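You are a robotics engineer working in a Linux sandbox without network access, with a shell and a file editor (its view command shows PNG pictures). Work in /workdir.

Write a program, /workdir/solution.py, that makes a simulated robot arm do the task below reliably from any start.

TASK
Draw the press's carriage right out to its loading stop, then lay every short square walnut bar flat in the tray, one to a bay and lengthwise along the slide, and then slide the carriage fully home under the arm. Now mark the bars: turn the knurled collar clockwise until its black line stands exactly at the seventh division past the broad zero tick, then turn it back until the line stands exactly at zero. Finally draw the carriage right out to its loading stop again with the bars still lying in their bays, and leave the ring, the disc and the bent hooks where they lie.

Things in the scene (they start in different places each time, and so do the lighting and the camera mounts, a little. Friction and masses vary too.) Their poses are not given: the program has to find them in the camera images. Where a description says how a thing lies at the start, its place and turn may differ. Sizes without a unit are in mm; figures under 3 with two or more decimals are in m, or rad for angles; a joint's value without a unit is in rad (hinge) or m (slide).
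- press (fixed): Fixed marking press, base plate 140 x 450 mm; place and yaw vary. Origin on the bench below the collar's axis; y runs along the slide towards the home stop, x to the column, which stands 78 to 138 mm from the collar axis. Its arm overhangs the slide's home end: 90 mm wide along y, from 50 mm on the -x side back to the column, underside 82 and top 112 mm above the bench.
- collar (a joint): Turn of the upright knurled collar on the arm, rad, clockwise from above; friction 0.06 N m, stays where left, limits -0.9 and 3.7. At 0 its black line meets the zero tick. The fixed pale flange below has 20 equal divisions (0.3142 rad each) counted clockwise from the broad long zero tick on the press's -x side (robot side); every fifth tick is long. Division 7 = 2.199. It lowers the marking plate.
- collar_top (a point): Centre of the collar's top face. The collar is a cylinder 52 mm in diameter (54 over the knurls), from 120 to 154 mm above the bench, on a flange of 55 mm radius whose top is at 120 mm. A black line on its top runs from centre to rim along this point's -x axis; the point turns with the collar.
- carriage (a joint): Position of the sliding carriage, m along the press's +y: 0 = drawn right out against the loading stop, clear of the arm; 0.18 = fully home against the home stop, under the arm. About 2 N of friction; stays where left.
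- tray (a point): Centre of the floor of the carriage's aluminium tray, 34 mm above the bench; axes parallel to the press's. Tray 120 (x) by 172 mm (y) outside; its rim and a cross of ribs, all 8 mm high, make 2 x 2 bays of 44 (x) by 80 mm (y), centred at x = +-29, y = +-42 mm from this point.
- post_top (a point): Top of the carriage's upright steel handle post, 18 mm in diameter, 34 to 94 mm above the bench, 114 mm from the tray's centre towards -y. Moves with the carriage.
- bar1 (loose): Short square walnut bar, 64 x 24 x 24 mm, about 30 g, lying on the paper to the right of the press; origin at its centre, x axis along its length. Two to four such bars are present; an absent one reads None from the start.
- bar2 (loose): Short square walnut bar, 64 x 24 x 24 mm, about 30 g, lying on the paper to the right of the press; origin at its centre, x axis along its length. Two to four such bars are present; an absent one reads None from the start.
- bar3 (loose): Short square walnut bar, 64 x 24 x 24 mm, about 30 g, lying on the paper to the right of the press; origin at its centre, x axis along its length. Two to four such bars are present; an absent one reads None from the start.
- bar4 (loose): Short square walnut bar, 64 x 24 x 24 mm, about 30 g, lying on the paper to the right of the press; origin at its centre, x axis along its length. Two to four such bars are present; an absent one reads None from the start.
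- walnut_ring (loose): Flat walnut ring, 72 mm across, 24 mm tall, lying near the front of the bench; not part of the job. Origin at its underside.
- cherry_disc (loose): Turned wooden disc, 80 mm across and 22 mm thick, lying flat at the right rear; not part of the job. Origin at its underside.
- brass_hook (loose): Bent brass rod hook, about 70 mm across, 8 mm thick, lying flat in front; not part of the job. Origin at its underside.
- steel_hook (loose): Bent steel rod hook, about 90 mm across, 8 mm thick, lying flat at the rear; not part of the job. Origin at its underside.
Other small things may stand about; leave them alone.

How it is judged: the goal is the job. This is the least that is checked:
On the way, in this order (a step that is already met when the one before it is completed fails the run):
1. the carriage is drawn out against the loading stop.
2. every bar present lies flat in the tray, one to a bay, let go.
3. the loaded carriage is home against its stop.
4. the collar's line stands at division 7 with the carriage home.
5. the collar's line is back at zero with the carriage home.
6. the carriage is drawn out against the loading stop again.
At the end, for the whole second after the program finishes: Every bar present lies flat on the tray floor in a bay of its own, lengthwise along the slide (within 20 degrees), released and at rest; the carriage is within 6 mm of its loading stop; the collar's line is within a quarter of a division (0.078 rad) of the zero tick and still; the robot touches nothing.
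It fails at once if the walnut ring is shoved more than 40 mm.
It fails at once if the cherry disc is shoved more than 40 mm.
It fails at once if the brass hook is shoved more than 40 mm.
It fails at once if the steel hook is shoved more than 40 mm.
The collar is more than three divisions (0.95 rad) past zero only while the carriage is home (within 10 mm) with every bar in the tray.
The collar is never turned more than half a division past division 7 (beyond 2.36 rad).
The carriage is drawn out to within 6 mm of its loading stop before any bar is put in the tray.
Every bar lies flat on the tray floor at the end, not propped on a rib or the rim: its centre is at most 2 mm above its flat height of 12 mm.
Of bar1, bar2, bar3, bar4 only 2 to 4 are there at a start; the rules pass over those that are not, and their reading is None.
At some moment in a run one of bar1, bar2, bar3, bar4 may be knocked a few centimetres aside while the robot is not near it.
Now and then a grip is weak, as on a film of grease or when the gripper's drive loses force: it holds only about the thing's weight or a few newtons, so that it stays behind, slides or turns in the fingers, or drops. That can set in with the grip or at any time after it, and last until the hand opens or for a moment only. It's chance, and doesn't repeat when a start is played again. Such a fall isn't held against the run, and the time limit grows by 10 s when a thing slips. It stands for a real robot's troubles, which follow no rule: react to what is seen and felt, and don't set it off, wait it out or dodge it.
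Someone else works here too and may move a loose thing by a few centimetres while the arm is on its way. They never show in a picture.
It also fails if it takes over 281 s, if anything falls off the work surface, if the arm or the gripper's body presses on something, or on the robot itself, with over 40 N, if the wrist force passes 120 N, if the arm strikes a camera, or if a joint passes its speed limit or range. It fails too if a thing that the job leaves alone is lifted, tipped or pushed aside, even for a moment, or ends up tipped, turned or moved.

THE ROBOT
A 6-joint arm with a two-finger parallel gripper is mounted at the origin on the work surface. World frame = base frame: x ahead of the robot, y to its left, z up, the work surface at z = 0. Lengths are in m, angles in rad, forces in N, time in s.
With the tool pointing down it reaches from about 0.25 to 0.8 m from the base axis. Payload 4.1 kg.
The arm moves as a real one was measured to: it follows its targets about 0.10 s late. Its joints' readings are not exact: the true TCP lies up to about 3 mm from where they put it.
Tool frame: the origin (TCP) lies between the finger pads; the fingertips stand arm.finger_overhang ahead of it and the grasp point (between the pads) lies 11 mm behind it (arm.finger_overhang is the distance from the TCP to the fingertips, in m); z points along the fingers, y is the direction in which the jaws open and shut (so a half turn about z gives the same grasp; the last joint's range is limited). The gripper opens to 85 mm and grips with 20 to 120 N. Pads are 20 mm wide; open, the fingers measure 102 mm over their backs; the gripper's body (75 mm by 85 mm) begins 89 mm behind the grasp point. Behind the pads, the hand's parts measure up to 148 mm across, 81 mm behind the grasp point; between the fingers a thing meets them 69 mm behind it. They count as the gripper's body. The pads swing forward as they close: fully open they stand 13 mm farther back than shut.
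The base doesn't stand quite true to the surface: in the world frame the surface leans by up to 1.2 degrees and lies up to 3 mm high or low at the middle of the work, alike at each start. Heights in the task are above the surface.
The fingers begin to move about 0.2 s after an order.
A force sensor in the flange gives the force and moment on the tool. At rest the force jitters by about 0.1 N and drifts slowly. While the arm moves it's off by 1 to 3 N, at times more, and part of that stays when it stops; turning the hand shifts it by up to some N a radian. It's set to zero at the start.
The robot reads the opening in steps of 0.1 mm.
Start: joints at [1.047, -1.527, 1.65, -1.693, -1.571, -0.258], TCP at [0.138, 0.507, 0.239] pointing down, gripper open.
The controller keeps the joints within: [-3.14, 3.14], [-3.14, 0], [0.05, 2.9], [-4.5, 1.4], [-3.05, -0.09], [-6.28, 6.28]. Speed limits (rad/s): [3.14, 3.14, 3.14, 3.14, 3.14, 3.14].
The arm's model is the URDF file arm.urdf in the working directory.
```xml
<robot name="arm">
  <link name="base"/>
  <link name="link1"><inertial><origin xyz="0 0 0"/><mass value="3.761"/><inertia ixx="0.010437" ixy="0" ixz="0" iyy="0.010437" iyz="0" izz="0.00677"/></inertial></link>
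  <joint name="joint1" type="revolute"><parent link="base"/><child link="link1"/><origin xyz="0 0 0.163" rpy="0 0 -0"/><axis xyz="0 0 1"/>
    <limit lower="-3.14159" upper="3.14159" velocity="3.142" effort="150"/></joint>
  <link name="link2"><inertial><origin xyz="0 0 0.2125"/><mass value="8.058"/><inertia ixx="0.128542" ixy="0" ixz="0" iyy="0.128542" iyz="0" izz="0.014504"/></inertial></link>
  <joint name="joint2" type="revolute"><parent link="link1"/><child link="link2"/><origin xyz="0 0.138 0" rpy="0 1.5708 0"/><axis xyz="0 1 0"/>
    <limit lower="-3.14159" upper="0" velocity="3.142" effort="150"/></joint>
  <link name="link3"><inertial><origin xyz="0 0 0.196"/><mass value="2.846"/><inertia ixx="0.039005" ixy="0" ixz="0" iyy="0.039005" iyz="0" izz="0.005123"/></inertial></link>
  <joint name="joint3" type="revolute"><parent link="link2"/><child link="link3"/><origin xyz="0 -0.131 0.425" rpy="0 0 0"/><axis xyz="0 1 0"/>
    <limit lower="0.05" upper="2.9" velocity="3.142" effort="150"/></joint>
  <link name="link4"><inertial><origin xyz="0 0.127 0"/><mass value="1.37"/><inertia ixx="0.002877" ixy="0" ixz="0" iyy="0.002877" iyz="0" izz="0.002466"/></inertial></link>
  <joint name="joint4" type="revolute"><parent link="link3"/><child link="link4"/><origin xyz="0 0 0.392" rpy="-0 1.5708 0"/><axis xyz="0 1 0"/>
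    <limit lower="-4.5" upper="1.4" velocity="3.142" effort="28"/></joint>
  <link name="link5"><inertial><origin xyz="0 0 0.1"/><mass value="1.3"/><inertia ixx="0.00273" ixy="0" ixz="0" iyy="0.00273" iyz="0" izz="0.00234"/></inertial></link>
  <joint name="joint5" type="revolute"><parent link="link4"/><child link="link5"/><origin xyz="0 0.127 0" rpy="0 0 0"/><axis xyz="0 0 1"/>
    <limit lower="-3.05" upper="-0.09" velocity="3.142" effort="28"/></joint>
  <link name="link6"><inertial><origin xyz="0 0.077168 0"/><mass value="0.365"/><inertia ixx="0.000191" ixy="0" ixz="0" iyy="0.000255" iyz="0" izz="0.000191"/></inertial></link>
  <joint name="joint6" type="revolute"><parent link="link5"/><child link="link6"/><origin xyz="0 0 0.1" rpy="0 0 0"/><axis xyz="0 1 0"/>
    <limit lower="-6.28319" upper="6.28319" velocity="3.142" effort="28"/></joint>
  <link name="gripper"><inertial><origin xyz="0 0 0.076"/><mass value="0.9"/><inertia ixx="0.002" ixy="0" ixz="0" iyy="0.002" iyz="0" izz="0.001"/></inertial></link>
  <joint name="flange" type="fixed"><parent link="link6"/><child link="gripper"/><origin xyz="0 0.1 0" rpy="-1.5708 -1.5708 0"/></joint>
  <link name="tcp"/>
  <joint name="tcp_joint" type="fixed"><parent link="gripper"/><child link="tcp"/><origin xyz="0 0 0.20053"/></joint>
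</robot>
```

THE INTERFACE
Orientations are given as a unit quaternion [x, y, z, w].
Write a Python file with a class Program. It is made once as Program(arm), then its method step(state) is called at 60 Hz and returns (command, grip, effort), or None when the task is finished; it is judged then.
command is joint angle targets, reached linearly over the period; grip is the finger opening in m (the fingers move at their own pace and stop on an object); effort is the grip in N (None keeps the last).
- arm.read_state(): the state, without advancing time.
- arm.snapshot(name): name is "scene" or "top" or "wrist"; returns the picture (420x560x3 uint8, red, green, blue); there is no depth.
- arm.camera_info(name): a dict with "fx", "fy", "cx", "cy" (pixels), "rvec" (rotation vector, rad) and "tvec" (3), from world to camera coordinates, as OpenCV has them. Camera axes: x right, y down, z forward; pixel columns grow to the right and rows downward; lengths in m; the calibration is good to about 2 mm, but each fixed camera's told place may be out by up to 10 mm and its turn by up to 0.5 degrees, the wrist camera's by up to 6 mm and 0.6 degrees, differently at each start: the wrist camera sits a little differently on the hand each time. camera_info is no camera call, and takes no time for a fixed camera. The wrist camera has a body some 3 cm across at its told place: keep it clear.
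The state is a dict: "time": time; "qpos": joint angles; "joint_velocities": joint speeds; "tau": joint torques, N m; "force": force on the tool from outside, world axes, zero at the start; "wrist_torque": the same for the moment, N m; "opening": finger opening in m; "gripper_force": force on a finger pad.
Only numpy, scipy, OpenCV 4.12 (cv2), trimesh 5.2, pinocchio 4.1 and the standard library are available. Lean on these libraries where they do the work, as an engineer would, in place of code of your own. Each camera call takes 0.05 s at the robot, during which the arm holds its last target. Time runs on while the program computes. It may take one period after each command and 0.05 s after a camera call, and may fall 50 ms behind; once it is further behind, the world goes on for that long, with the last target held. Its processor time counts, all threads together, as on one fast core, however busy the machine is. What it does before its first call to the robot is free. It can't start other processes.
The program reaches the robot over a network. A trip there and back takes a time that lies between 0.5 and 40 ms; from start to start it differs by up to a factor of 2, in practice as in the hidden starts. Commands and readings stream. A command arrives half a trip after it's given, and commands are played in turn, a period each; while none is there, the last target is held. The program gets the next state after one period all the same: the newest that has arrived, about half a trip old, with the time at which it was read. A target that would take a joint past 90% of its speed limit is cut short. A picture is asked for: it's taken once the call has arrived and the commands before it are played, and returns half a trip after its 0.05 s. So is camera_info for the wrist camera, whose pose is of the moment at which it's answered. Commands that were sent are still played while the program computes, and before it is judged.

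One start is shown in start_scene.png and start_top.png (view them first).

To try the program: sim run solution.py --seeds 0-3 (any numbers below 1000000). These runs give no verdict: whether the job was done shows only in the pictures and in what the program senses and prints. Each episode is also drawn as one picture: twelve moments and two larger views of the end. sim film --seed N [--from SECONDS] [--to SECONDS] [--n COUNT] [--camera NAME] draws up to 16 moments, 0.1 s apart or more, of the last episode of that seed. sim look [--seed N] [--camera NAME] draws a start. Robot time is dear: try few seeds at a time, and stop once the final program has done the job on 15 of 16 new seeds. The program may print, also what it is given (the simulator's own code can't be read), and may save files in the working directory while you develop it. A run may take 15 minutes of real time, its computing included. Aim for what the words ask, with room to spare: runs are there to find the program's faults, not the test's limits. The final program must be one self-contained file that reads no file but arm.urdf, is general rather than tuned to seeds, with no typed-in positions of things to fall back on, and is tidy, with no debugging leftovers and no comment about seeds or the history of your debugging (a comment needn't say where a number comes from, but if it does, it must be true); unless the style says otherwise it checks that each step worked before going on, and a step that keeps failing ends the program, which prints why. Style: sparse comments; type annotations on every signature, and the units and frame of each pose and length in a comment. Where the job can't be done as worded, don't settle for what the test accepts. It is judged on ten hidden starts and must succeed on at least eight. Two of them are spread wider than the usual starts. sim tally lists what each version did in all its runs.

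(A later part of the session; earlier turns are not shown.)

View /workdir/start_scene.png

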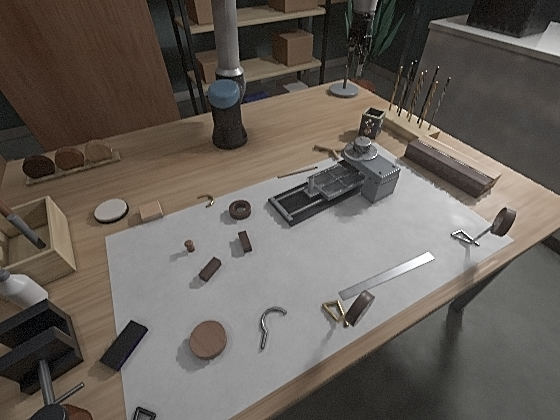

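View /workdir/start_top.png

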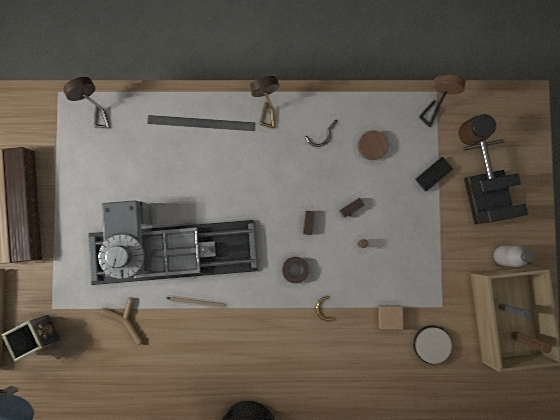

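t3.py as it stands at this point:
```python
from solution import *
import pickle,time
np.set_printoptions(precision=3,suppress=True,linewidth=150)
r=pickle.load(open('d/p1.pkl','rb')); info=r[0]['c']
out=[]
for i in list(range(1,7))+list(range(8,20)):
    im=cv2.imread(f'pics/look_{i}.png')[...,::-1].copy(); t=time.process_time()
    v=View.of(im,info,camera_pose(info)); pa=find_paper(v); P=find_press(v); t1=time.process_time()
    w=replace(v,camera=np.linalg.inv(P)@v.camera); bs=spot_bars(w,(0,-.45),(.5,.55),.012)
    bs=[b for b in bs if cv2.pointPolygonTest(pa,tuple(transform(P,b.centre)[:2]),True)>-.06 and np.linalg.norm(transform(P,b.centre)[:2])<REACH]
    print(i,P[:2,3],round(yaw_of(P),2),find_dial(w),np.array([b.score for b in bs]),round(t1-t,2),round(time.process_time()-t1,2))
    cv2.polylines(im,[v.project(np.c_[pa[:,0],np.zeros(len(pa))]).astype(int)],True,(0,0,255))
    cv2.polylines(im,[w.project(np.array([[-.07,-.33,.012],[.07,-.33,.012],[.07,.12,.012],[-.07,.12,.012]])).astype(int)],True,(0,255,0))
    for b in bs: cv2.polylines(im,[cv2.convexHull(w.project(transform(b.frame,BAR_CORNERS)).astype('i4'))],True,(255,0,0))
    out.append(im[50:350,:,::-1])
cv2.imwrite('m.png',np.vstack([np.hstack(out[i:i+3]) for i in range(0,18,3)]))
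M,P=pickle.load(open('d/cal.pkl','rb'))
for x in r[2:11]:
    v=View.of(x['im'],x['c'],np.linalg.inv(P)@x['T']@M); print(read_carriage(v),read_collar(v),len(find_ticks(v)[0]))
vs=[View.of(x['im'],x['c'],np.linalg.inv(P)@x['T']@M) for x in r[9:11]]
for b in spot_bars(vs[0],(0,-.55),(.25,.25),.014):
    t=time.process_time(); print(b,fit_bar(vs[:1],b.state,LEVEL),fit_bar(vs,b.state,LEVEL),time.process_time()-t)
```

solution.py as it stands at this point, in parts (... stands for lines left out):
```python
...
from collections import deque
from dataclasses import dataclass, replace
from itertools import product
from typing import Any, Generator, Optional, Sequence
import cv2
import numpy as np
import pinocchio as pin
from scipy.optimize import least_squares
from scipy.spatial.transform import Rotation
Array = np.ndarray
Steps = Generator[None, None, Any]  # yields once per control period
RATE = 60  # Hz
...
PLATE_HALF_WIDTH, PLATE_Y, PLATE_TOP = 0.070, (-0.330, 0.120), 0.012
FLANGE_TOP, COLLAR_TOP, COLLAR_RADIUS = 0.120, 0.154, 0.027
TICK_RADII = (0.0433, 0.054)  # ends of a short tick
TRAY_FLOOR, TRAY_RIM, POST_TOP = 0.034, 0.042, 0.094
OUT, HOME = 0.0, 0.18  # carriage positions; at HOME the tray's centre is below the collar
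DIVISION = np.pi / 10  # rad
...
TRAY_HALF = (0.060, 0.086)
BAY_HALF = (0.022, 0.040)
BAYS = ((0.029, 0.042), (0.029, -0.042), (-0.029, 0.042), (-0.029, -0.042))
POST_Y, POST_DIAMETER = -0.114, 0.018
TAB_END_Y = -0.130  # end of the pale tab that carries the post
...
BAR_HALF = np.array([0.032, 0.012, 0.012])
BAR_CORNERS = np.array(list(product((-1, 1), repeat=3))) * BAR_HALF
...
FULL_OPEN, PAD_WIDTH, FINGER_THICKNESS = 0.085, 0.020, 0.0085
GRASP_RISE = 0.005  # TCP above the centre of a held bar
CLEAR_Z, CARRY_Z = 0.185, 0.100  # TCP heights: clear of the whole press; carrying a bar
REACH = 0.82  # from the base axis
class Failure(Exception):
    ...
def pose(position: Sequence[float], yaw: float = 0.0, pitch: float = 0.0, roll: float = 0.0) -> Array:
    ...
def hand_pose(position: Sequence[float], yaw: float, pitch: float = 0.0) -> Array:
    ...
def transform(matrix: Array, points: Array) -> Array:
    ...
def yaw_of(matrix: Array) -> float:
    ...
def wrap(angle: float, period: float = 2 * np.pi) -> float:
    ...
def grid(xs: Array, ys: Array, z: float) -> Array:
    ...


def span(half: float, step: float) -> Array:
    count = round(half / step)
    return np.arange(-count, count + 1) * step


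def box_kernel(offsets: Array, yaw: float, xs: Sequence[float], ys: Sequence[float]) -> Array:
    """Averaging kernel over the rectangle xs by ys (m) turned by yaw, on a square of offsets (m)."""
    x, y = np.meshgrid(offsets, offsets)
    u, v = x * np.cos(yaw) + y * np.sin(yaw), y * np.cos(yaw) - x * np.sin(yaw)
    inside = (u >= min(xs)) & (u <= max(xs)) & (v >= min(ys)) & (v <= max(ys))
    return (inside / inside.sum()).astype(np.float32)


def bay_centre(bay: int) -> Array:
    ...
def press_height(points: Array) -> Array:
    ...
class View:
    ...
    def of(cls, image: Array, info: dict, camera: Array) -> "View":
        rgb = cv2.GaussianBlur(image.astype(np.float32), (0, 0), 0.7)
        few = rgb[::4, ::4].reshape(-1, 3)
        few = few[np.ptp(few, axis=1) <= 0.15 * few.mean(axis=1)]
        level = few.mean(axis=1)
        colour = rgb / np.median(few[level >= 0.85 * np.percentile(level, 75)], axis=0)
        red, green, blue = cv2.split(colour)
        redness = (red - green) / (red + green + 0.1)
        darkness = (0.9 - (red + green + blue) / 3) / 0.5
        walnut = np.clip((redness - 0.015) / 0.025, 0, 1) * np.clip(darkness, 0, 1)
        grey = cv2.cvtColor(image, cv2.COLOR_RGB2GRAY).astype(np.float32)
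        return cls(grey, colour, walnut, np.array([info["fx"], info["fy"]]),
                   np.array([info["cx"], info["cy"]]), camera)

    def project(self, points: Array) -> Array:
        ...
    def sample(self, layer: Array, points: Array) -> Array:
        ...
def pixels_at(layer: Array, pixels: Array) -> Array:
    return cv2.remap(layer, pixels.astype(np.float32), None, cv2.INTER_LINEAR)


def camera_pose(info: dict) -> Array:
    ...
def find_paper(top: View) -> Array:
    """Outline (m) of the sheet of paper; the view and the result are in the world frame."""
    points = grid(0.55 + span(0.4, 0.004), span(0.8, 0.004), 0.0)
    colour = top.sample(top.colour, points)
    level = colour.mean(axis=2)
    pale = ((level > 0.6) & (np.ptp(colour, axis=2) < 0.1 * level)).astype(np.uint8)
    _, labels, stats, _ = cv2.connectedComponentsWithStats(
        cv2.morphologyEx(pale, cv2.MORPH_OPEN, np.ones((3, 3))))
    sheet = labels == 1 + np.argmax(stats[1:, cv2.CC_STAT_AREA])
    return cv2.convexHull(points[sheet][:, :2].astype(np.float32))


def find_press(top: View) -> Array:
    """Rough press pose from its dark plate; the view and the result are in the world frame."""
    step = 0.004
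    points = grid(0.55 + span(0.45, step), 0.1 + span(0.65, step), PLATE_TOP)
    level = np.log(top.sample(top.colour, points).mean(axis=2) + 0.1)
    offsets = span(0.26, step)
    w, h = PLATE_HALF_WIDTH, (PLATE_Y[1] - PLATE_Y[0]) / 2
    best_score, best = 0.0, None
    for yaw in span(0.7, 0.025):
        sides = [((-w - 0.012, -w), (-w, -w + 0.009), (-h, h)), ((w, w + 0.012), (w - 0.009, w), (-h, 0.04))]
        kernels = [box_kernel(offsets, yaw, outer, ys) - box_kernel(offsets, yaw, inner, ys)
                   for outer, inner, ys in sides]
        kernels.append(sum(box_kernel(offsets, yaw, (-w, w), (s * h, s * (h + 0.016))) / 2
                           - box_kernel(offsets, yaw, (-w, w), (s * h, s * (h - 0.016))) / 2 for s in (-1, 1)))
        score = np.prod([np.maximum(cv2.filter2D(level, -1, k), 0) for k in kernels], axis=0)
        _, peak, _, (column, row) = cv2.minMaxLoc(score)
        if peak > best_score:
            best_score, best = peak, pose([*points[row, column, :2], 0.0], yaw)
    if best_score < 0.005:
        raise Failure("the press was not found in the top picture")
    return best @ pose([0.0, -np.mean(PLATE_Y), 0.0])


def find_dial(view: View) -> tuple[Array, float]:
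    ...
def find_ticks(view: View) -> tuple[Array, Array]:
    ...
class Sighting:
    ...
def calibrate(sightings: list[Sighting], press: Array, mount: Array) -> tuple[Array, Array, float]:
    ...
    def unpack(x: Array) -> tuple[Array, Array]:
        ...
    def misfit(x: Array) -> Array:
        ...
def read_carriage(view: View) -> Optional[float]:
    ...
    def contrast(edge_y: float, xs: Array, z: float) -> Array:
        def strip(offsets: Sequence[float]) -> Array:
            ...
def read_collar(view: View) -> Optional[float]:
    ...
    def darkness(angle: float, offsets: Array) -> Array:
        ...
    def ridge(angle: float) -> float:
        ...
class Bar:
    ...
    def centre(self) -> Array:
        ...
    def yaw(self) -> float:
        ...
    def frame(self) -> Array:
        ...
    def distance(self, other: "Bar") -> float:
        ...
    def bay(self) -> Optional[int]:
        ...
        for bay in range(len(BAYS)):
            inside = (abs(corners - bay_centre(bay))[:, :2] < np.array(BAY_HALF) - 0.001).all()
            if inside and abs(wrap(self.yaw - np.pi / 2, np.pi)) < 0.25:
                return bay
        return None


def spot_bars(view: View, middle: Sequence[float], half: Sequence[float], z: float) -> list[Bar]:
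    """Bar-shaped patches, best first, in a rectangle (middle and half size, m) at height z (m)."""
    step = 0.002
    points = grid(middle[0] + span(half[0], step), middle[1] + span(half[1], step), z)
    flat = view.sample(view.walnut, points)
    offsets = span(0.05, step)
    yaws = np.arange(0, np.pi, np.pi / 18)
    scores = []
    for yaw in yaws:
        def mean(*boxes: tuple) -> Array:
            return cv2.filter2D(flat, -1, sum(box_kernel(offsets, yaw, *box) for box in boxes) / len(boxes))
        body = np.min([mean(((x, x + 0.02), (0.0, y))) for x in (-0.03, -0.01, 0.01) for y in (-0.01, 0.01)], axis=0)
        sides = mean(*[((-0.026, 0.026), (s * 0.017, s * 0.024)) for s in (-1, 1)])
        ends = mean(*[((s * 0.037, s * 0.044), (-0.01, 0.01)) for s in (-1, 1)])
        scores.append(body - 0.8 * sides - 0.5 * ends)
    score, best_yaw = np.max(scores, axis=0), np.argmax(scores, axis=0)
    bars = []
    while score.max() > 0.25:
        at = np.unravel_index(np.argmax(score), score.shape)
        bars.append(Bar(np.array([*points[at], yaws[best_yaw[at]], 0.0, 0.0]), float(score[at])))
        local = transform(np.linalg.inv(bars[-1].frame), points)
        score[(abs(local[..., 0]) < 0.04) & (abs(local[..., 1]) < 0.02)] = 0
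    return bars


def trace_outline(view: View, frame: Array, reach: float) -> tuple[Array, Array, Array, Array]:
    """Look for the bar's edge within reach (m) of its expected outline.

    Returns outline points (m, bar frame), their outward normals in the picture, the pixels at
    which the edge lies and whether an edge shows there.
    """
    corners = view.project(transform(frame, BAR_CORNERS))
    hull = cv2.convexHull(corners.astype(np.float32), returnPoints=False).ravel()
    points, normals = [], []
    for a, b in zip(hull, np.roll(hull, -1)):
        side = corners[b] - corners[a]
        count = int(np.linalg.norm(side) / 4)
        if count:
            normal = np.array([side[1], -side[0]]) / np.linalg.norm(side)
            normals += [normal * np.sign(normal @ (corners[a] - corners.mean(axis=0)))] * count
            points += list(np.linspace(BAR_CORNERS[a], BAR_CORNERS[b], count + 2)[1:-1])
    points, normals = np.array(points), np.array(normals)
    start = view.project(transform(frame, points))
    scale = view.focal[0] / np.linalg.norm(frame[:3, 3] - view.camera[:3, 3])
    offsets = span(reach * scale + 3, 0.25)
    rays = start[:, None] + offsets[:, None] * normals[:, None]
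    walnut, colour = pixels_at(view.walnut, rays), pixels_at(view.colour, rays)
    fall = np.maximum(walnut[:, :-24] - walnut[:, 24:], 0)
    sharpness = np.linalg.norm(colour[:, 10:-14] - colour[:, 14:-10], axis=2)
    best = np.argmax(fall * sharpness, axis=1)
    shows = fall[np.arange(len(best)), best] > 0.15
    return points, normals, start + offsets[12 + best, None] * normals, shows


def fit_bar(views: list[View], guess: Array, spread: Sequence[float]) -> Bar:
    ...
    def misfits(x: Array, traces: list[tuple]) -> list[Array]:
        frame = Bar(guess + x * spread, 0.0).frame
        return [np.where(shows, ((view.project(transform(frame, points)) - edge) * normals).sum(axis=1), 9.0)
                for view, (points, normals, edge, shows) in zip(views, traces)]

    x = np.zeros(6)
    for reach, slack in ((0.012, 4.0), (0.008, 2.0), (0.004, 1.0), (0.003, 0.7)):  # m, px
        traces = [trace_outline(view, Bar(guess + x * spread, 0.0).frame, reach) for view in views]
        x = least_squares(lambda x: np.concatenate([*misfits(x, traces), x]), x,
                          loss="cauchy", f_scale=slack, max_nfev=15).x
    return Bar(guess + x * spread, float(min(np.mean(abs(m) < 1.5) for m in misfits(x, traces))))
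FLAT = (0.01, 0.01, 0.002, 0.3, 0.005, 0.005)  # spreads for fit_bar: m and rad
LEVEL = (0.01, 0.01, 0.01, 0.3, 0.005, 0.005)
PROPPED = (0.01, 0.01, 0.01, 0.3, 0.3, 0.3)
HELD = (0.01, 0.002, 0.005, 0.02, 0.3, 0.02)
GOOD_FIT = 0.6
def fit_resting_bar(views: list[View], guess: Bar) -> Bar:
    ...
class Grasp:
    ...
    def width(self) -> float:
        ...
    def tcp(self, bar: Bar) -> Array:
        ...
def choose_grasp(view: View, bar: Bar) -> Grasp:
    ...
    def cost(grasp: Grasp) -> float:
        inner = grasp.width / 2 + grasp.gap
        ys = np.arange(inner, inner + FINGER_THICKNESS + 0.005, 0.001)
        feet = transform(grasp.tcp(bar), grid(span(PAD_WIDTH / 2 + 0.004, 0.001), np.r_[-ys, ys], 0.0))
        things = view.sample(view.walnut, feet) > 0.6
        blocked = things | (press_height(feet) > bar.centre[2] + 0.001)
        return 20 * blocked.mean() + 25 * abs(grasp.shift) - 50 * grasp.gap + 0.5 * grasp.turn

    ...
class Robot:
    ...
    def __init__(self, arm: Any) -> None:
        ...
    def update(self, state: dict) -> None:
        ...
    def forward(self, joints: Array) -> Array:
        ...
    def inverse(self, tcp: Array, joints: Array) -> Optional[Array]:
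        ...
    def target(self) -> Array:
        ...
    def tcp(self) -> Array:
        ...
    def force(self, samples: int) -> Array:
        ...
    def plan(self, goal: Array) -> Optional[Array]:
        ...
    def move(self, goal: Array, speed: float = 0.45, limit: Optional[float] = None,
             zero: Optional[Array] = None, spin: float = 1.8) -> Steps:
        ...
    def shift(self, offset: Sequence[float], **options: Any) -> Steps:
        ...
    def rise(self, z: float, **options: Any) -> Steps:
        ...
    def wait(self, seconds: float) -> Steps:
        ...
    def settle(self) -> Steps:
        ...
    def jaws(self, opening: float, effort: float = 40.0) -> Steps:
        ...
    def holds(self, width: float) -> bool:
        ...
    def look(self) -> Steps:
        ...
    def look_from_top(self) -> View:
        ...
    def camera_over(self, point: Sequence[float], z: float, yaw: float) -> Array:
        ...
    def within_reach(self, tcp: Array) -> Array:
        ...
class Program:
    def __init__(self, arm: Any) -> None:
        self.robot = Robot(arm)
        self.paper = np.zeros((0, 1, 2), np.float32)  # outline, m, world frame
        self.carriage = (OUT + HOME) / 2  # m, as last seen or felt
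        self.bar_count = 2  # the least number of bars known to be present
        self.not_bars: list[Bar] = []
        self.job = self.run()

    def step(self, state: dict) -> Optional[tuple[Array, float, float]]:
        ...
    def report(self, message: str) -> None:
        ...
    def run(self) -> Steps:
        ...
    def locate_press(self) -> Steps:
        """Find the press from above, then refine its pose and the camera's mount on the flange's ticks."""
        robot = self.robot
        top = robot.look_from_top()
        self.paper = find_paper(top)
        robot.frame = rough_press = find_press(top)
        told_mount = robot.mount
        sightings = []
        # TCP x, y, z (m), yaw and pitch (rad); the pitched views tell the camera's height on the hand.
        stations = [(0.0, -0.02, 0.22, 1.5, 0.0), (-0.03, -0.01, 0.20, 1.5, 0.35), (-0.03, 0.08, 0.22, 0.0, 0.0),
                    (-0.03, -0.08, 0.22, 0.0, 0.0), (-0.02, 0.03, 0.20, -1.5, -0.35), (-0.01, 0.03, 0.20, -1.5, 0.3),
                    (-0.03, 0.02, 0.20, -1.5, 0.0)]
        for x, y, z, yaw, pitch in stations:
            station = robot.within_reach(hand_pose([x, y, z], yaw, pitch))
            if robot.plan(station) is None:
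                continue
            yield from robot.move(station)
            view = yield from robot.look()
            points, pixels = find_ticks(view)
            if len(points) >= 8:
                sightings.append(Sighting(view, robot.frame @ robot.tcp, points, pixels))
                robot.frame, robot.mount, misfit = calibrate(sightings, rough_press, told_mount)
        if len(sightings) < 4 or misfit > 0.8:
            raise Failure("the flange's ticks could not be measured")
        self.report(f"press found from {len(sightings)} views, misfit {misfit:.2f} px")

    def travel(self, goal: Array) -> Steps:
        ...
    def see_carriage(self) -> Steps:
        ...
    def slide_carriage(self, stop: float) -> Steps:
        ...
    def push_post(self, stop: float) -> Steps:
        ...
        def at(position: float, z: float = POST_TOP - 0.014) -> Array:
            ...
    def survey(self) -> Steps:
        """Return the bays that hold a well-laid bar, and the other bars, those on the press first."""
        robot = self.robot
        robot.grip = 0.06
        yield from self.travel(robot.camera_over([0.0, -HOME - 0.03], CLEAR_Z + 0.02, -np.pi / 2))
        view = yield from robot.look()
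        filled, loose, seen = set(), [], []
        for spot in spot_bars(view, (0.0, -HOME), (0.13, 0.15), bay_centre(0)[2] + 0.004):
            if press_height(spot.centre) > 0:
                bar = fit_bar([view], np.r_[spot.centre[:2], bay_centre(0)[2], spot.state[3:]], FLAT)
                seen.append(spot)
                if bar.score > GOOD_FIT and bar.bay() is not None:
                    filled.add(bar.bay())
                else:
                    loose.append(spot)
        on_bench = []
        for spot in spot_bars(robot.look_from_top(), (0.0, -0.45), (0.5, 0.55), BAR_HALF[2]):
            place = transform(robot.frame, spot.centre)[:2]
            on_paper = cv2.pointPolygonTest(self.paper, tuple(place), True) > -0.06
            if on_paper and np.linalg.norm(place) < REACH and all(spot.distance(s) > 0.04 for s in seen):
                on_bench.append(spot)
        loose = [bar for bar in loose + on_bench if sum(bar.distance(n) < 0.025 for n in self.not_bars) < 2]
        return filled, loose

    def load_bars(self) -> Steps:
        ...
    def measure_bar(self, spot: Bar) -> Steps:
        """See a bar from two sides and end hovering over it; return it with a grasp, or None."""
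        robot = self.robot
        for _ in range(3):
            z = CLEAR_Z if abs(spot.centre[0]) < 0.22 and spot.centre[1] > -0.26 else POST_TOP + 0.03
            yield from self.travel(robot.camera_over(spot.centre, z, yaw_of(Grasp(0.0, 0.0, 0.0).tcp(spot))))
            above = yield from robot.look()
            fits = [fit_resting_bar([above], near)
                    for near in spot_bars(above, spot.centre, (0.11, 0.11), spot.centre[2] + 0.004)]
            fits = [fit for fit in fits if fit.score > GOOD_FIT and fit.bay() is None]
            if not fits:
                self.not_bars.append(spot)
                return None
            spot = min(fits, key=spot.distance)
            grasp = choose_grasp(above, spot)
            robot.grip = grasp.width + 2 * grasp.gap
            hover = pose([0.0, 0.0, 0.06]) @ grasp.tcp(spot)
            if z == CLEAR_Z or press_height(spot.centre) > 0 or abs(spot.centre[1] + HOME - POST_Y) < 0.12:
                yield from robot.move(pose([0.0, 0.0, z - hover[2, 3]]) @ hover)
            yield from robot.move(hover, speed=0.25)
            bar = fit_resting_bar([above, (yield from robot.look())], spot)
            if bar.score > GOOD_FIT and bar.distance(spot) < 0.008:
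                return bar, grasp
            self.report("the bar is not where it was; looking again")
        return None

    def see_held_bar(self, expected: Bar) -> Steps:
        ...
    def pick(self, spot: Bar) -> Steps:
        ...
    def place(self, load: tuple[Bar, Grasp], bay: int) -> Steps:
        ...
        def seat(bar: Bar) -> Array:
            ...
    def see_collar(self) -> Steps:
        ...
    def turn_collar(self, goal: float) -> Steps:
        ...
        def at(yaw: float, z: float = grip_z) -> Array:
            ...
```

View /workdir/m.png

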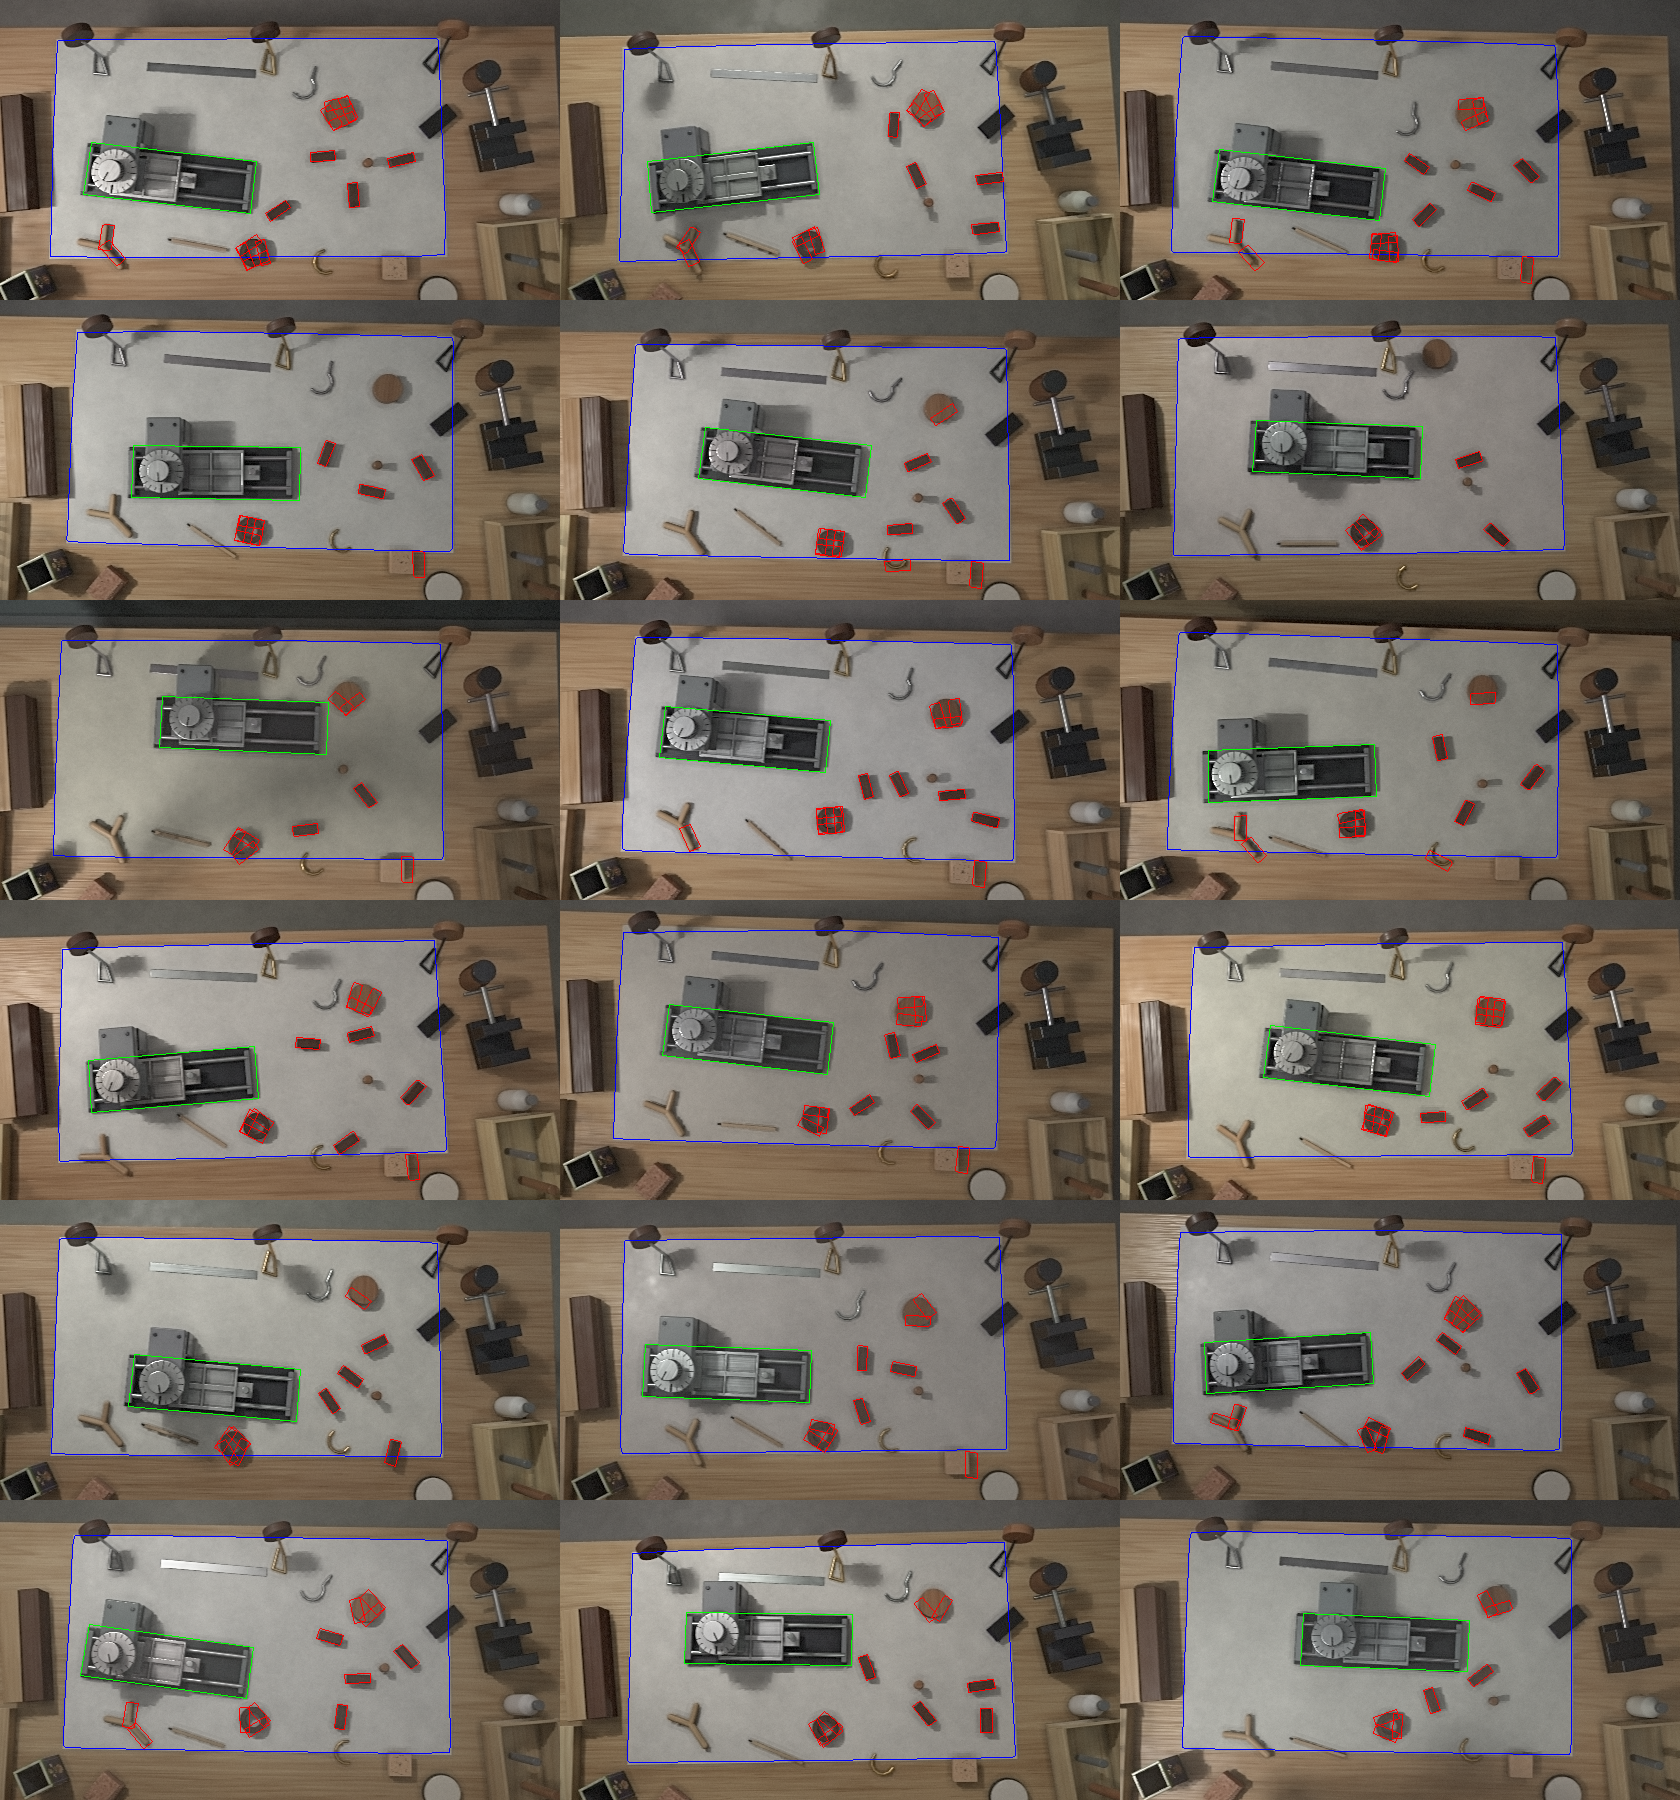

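```bash
cd /workdir; cat > ed.py <<'E'
import re
def sub(a,b,f='solution.py'):
    s=open(f).read(); assert s.count(a)==1,(s.count(a),a); open(f,'w').write(s.replace(a,b))
def between(a,b,new,f='solution.py'):
    s=open(f).read(); i=s.index(a); j=s.index(b,i) if b else len(s); open(f,'w').write(s[:i]+new+s[j:])
E
python3 - <<'E'
from ed import *
between('def spot_bars','def trace_outline','''def spot_bars(view: View, places: Array) -> list[Bar]:
    """Bar-shaped patches, best first, centred on any of the places (n x 3, m)."""
    smooth = cv2.blur(view.walnut, (3, 3))

    def around(centres: Array, offsets: Array) -> Array:
        return view.sample(smooth, centres[:, None] + offsets.reshape(-1, 3))

    # The ring and the disc both fill a circle of 28 mm radius and end within 50 mm.
    angles = np.linspace(0, 2 * np.pi, 12, endpoint=False)
    circle = np.c_[np.cos(angles), np.sin(angles), np.zeros(12)]
    roundness = around(places, 0.028 * circle).min(axis=1) - around(places, 0.05 * circle).mean(axis=1)
    keep = around(places, 0.004 * circle[::3]).min(axis=1) > 0.4
    for centre in places[roundness > 0.3]:
        keep &= np.linalg.norm(places - centre, axis=1) > 0.036
    places = places[keep]
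    if not len(places):
        return []

    parts = [grid(span(0.026, 0.013), np.array([-0.006, 0.006]), 0.0),
             grid(span(0.024, 0.012), np.array([-0.021, 0.021]), 0.0),
             grid(np.array([-0.041, 0.041]), span(0.007, 0.007), 0.0)]
    yaws = np.arange(0, np.pi, np.pi / 18)
    scores = []
    for yaw in yaws:
        body, sides, ends = (around(places, transform(pose(np.zeros(3), yaw), part)) for part in parts)
        scores.append((body.min(axis=1) + body.mean(axis=1)) / 2 - 0.7 * sides.mean(axis=1) - 0.5 * ends.mean(axis=1))
    score, best_yaw = np.max(scores, axis=0), np.argmax(scores, axis=0)
    bars = []
    while score.max() > 0.4:
        at = np.argmax(score)
        bars.append(Bar(np.array([*places[at], yaws[best_yaw[at]], 0.0, 0.0]), float(score[at])))
        local = transform(np.linalg.inv(bars[-1].frame), places)
        score[(abs(local[:, 0]) < 0.04) & (abs(local[:, 1]) < 0.02)] = 0
    return bars


''')
sub('''def box_kernel''','''def patch_of(middle: Sequence[float], half: float, z: float, step: float = 0.002) -> Array:
    """Points (n x 3, m) that fill a level square about middle."""
    return grid(middle[0] + span(half, step), middle[1] + span(half, step), z).reshape(-1, 3)


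def box_kernel''')
sub('darkness = (0.9 - (red + green + blue) / 3) / 0.5','darkness = (0.75 - (red + green + blue) / 3) / 0.3')
sub('''    return best @ pose([0.0, -np.mean(PLATE_Y), 0.0])
''','''    press = best @ pose([0.0, -np.mean(PLATE_Y), 0.0])
    shift, _ = find_dial(replace(top, camera=np.linalg.inv(press) @ top.camera))
    return press @ pose([*np.clip(shift, -0.025, 0.025), 0.0])
''')
sub('''        x = least_squares(lambda x: np.concatenate([*misfits(x, traces), x]), x,
                          loss="cauchy", f_scale=slack, max_nfev=15).x
''','''        x = least_squares(lambda x: np.r_[slack * np.arctan(np.concatenate(misfits(x, traces)) / slack), x],
                          x, max_nfev=15).x
''')
sub('spot_bars(view, (0.0, -HOME), (0.13, 0.15), bay_centre(0)[2] + 0.004)','spot_bars(view, patch_of((0.0, -HOME), 0.15, bay_centre(0)[2] + 0.004))')
between('        on_bench = []','        loose = [bar','''        on_bench = [spot for spot in spot_bars(robot.look_from_top(), self.bench_places)
                    if all(spot.distance(other) > 0.04 for other in seen)]
''')
sub('spot_bars(above, spot.centre, (0.11, 0.11), spot.centre[2] + 0.004)','spot_bars(above, patch_of(spot.centre, 0.11, spot.centre[2] + 0.004))')
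sub('''        self.paper = np.zeros((0, 1, 2), np.float32)  # outline, m, world frame
''','''        self.bench_places = np.zeros((0, 3))  # m, where the centre of a loose bar may be
''')
sub('''        self.paper = find_paper(top)
''','')
sub('''        self.report(f"press found''','''        places = transform(np.linalg.inv(rough_press), find_paper(top))
        self.bench_places = places[places[:, 1] < 0.05]
        self.report(f"press found''')
sub('''"""Outline (m) of the sheet of paper; the view and the result are in the world frame."""
    points = grid(0.55 + span(0.4, 0.004), span(0.8, 0.004), 0.0)''','''"""Points (m) within reach, on the paper or just off it; the view and the result are in the world frame."""
    points = grid(0.55 + span(0.4, 0.004), span(0.8, 0.004), BAR_HALF[2])''')
sub('''    return cv2.convexHull(points[sheet][:, :2].astype(np.float32))
''','''    area = cv2.fillConvexPoly(np.zeros_like(pale), cv2.convexHull(cv2.findNonZero(sheet.astype(np.uint8))), 1)
    points = points[cv2.dilate(area, np.ones((29, 29))) > 0]
    return points[np.linalg.norm(points[:, :2], axis=1) < REACH]
''')
sub('''    return cv2.remap(layer, pixels.astype(np.float32), None, cv2.INTER_LINEAR)''','''    blocks = np.array_split(pixels.astype(np.float32), 1 + len(pixels) // 30000)  # OpenCV's limit on rows
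    return np.concatenate([cv2.remap(layer, block, None, cv2.INTER_LINEAR) for block in blocks])''')
sub('things = view.sample(view.walnut, feet) > 0.6','things = view.sample(view.walnut, feet) > 0.45')
sub('''    w=replace(v,camera=np.linalg.inv(P)@v.camera); bs=spot_bars(w,(0,-.45),(.5,.55),.012)
    bs=[b for b in bs if cv2.pointPolygonTest(pa,tuple(transform(P,b.centre)[:2]),True)>-.06 and np.linalg.norm(transform(P,b.centre)[:2])<REACH]
''','''    w=replace(v,camera=np.linalg.inv(P)@v.camera); pl=transform(np.linalg.inv(P),pa); bs=spot_bars(w,pl[pl[:,1]<.05])
''','t3.py')
between('    cv2.polylines(im,[v.project','    cv2.polylines(im,[w.project','','t3.py')
sub('(0,-.55),(.25,.25),.014','patch_of((0,-.55),.25,.014)','t3.py')
E
OMP_NUM_THREADS=1 python3 t3.py; cat > go.sh <<'E'
cat solution.py hook.py $2 > dev.py; sim run dev.py --seeds $1
E
bash go.sh 0
```

```text
1 [0.555 0.325] -0.12 (array([0., 0.]), np.float64(0.0)) [0.987 0.972 0.966 0.959] 1.28 0.22
2 [0.532 0.306] 0.1 (array([0., 0.]), np.float64(0.02)) [0.929 0.925 0.917 0.914 0.555] 1.26 0.18
3 [0.537 0.303] -0.12 (array([0., 0.]), np.float64(0.0)) [0.97  0.962 0.938 0.918 0.493] 1.21 0.18
4 [0.555 0.209] -0.03 (array([0., 0.]), np.float64(0.02)) [0.973 0.96  0.9   0.507] 1.28 0.14
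5 [0.6   0.187] -0.12 (array([0., 0.]), np.float64(0.0)) [0.975 0.93  0.877 0.434] 0.97 0.13
6 [0.623 0.202] -0.05 (array([0., 0.]), np.float64(0.0)) [0.966 0.945] 0.88 0.1
8 [0.687 0.135] -0.05 (array([0., 0.]), np.float64(0.0)) [0.788 0.753] 0.97 0.14
9 [0.661 0.292] -0.1 (array([0., 0.]), np.float64(0.0)) [0.987 0.986 0.965 0.963 0.524] 1.24 0.18
10 [0.55  0.324] 0.03 (array([0., 0.]), np.float64(0.02)) [0.977 0.959 0.94 ] 1.21 0.15
11 [0.532 0.317] 0.08 (array([0., 0.]), np.float64(0.0)) [0.99  0.978 0.963 0.925 0.503] 1.2 0.19
12 [0.657 0.276] -0.12 (array([0., 0.]), np.float64(0.0)) [0.965 0.866 0.816 0.796 0.509] 1.18 0.15
13 [0.599 0.174] -0.12 (array([0., 0.]), np.float64(0.0)) [0.991 0.985 0.955 0.883 0.496] 1.17 0.14
14 [0.527 0.208] -0.1 (array([0., 0.]), np.float64(0.0)) [0.949 0.895 0.878 0.59 ] 1.22 0.23
15 [0.558 0.33 ] -0.05 (array([0., 0.]), np.float64(0.0)) [0.849 0.812 0.8  ] 1.19 0.15
16 [0.571 0.331] 0.05 (array([0., 0.]), np.float64(0.02)) [0.988 0.945 0.931 0.887] 1.24 0.22
17 [0.599 0.328] -0.15 (array([0., 0.]), np.float64(0.02)) [0.901 0.895 0.893 0.836] 1.1 0.15
18 [0.649 0.221] -0.03 (array([0., 0.]), np.float64(0.0)) [0.993 0.985 0.969 0.959] 1.3 0.21
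19 [0.639 0.08 ] -0.05 (array([0., 0.]), np.float64(0.0)) [0.885 0.828] 1.3 0.16
0.1255000000000001 0.4168332376227735 15
0.1255000000000001 0.40941552691933764 16
0.13350000000000012 0.4112410868005071 16
0.12400000000000012 0.40469557464046024 13
0.12450000000000012 0.4066420605048981 14
0.1250000000000001 0.4135904748715337 12
0.12450000000000012 None 0
None None 0
None None 0
Bar(state=array([ 0.102, -0.52 ,  0.014,  1.745,  0.   ,  0.   ]), score=1.0) Bar(state=array([ 0.104, -0.518, -0.   ,  1.794,  0.   ,  0.   ]), score=1.0) Bar(state=array([ 0.102, -0.515,  0.009,  1.797, -0.   , -0.002]), score=0.8666666666666667) 0.07299669200000025
Bar(state=array([-0.054, -0.418,  0.014,  2.269,  0.   ,  0.   ]), score=1.0) Bar(state=array([-0.055, -0.413,  0.007,  2.291,  0.   ,  0.   ]), score=0.9811320754716981) Bar(state=array([-0.055, -0.412,  0.009,  2.301,  0.   ,  0.003]), score=0.7640449438202247) 0.08464769199999722
Bar(state=array([ 0.01 , -0.604,  0.014,  0.175,  0.   ,  0.   ]), score=0.9953380227088928) Bar(state=array([ 0.008, -0.61 ,  0.004,  0.179,  0.   , -0.001]), score=0.9069767441860465) Bar(state=array([ 0.007, -0.608,  0.009,  0.188,  0.   , -0.001]), score=0.3283582089552239) 0.06314215200000106
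Bar(state=array([ 0.116, -0.724,  0.014,  2.094,  0.   ,  0.   ]), score=0.9017906188964844) Bar(state=array([ 0.118, -0.731,  0.003,  1.951, -0.   ,  0.001]), score=1.0) Bar(state=array([ 0.118, -0.731,  0.003,  1.951, -0.   ,  0.001]), score=0.0) 0.051073657999999966
Bar(state=array([-0.166, -0.382,  0.014,  0.175,  0.   ,  0.   ]), score=0.8907220959663391) Bar(state=array([-0.163, -0.384,  0.009, -0.019, -0.   ,  0.   ]), score=0.3684210526315789) Bar(state=array([-0.163, -0.384,  0.009, -0.019, -0.   ,  0.   ]), score=0.0) 0.11050840100000059
seed 0: ran (117.27 s, 2.75 s of it while the program computed)
  peaks (forces smoothed over 0.04 s; joint_speed as a share of its limit): {'wrist_N': 19.52, 'joint_speed': 0.57}; upsets: ['bar1 knocked at 57.0 s']
  printed:
       9.9 s  press found from 7 views, misfit 0.11 px
       press [0.5487 0.3232 0.0029] [ 0.0111  0.0017 -0.1131] mount [ 0.0024 -0.0024  0.0031] [0.002  0.0042 0.0131]
      21.4 s  carriage at -1.5 mm, stop felt
      23.3 s  0 bars in their bays, 5 to see to
       bar [ 0.0075 -0.6072  0.0104  0.1767 -0.0009  0.004 ] 0.97 spot 1.0 0.004 [0.    0.    0.009]
       held 30.0 [-0.0004 -0.0002 -0.0061  3.1361  0.0014  0.0053] 0.63 0.02068 50.4
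       held 34.4 [-0.0001 -0.0012 -0.0045  3.1497 -0.6935 -0.0111] 0.55 0.02068 50.4
      39.4 s  1 bars in their bays, 4 to see to
       bar [ 0.1147 -0.726   0.0099  1.9474 -0.0767  0.0243] 0.97 spot 0.99 0.004 [0.    0.    0.009]
       held 46.4 [-0.0017 -0.0003 -0.0063 -3.1501  0.0176  0.0061] 0.56 0.02068 50.8
       held 50.6 [-0.0019 -0.0004 -0.0103 -3.1455  0.0204  0.0075] 0.58 0.02002 56.0
      56.0 s  2 bars in their bays, 3 to see to
       bar [ 0.1015 -0.5155  0.0113  1.7981 -0.0001  0.0046] 0.92 spot 0.99 0.004 [0.    0.    0.009]
       held 62.4 [-0.0019 -0.0003 -0.0074  3.1369  0.0202  0.0049] 0.62 0.02057 50.6
       held 66.5 [-0.002  -0.0003 -0.0077  3.137   0.0064  0.0093] 0.63 0.02057 50.6
      71.7 s  2 bars in their bays, 3 to see to
       bar [ 0.0193 -0.1396  0.0475  1.5729  0.0004  0.0018] 0.84 spot 1.0 0.003 [0.    0.    0.004]
       held 78.1 [ 0.0026 -0.0011 -0.0021  3.1511 -1.0877 -0.0058] 0.5 0.02046 50.5
       held 79.1 [ 0.0045 -0.0011  0.0011  3.158  -1.126  -0.0092] 0.52 0.02046 50.5
      84.2 s  2 bars in their bays, 3 to see to
      85.4 s  no bar to take there
      86.3 s  2 bars in their bays, 3 to see to
      87.5 s  no bar to take there
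      88.5 s  2 bars in their bays, 2 to see to
       bar [-0.0536 -0.4134  0.0126  2.2893 -0.0003  0.004 ] 1.0 spot 0.99 0.004 [0.    0.    0.009]
       held 95.6 [-0.0019 -0.0003 -0.0071  3.1393  0.0336  0.0052] 0.65 0.02068 49.6
       held 99.5 [ 0.0012 -0.0006 -0.0041  3.1351 -0.2812  0.0123] 0.43 0.02068 49.6
     103.6 s  2 bars in their bays, 1 to see to
     106.7 s  no bar to take there
     109.6 s  2 bars in their bays, 1 to see to
     112.7 s  no bar to take there
     115.6 s  2 bars in their bays, 0 to see to
     115.6 s  stopped: a bar is missing
    d/run_2173505.pkl
seed 0 drawn, picture: /workdir/pics/film_4_0.png
1 run
```

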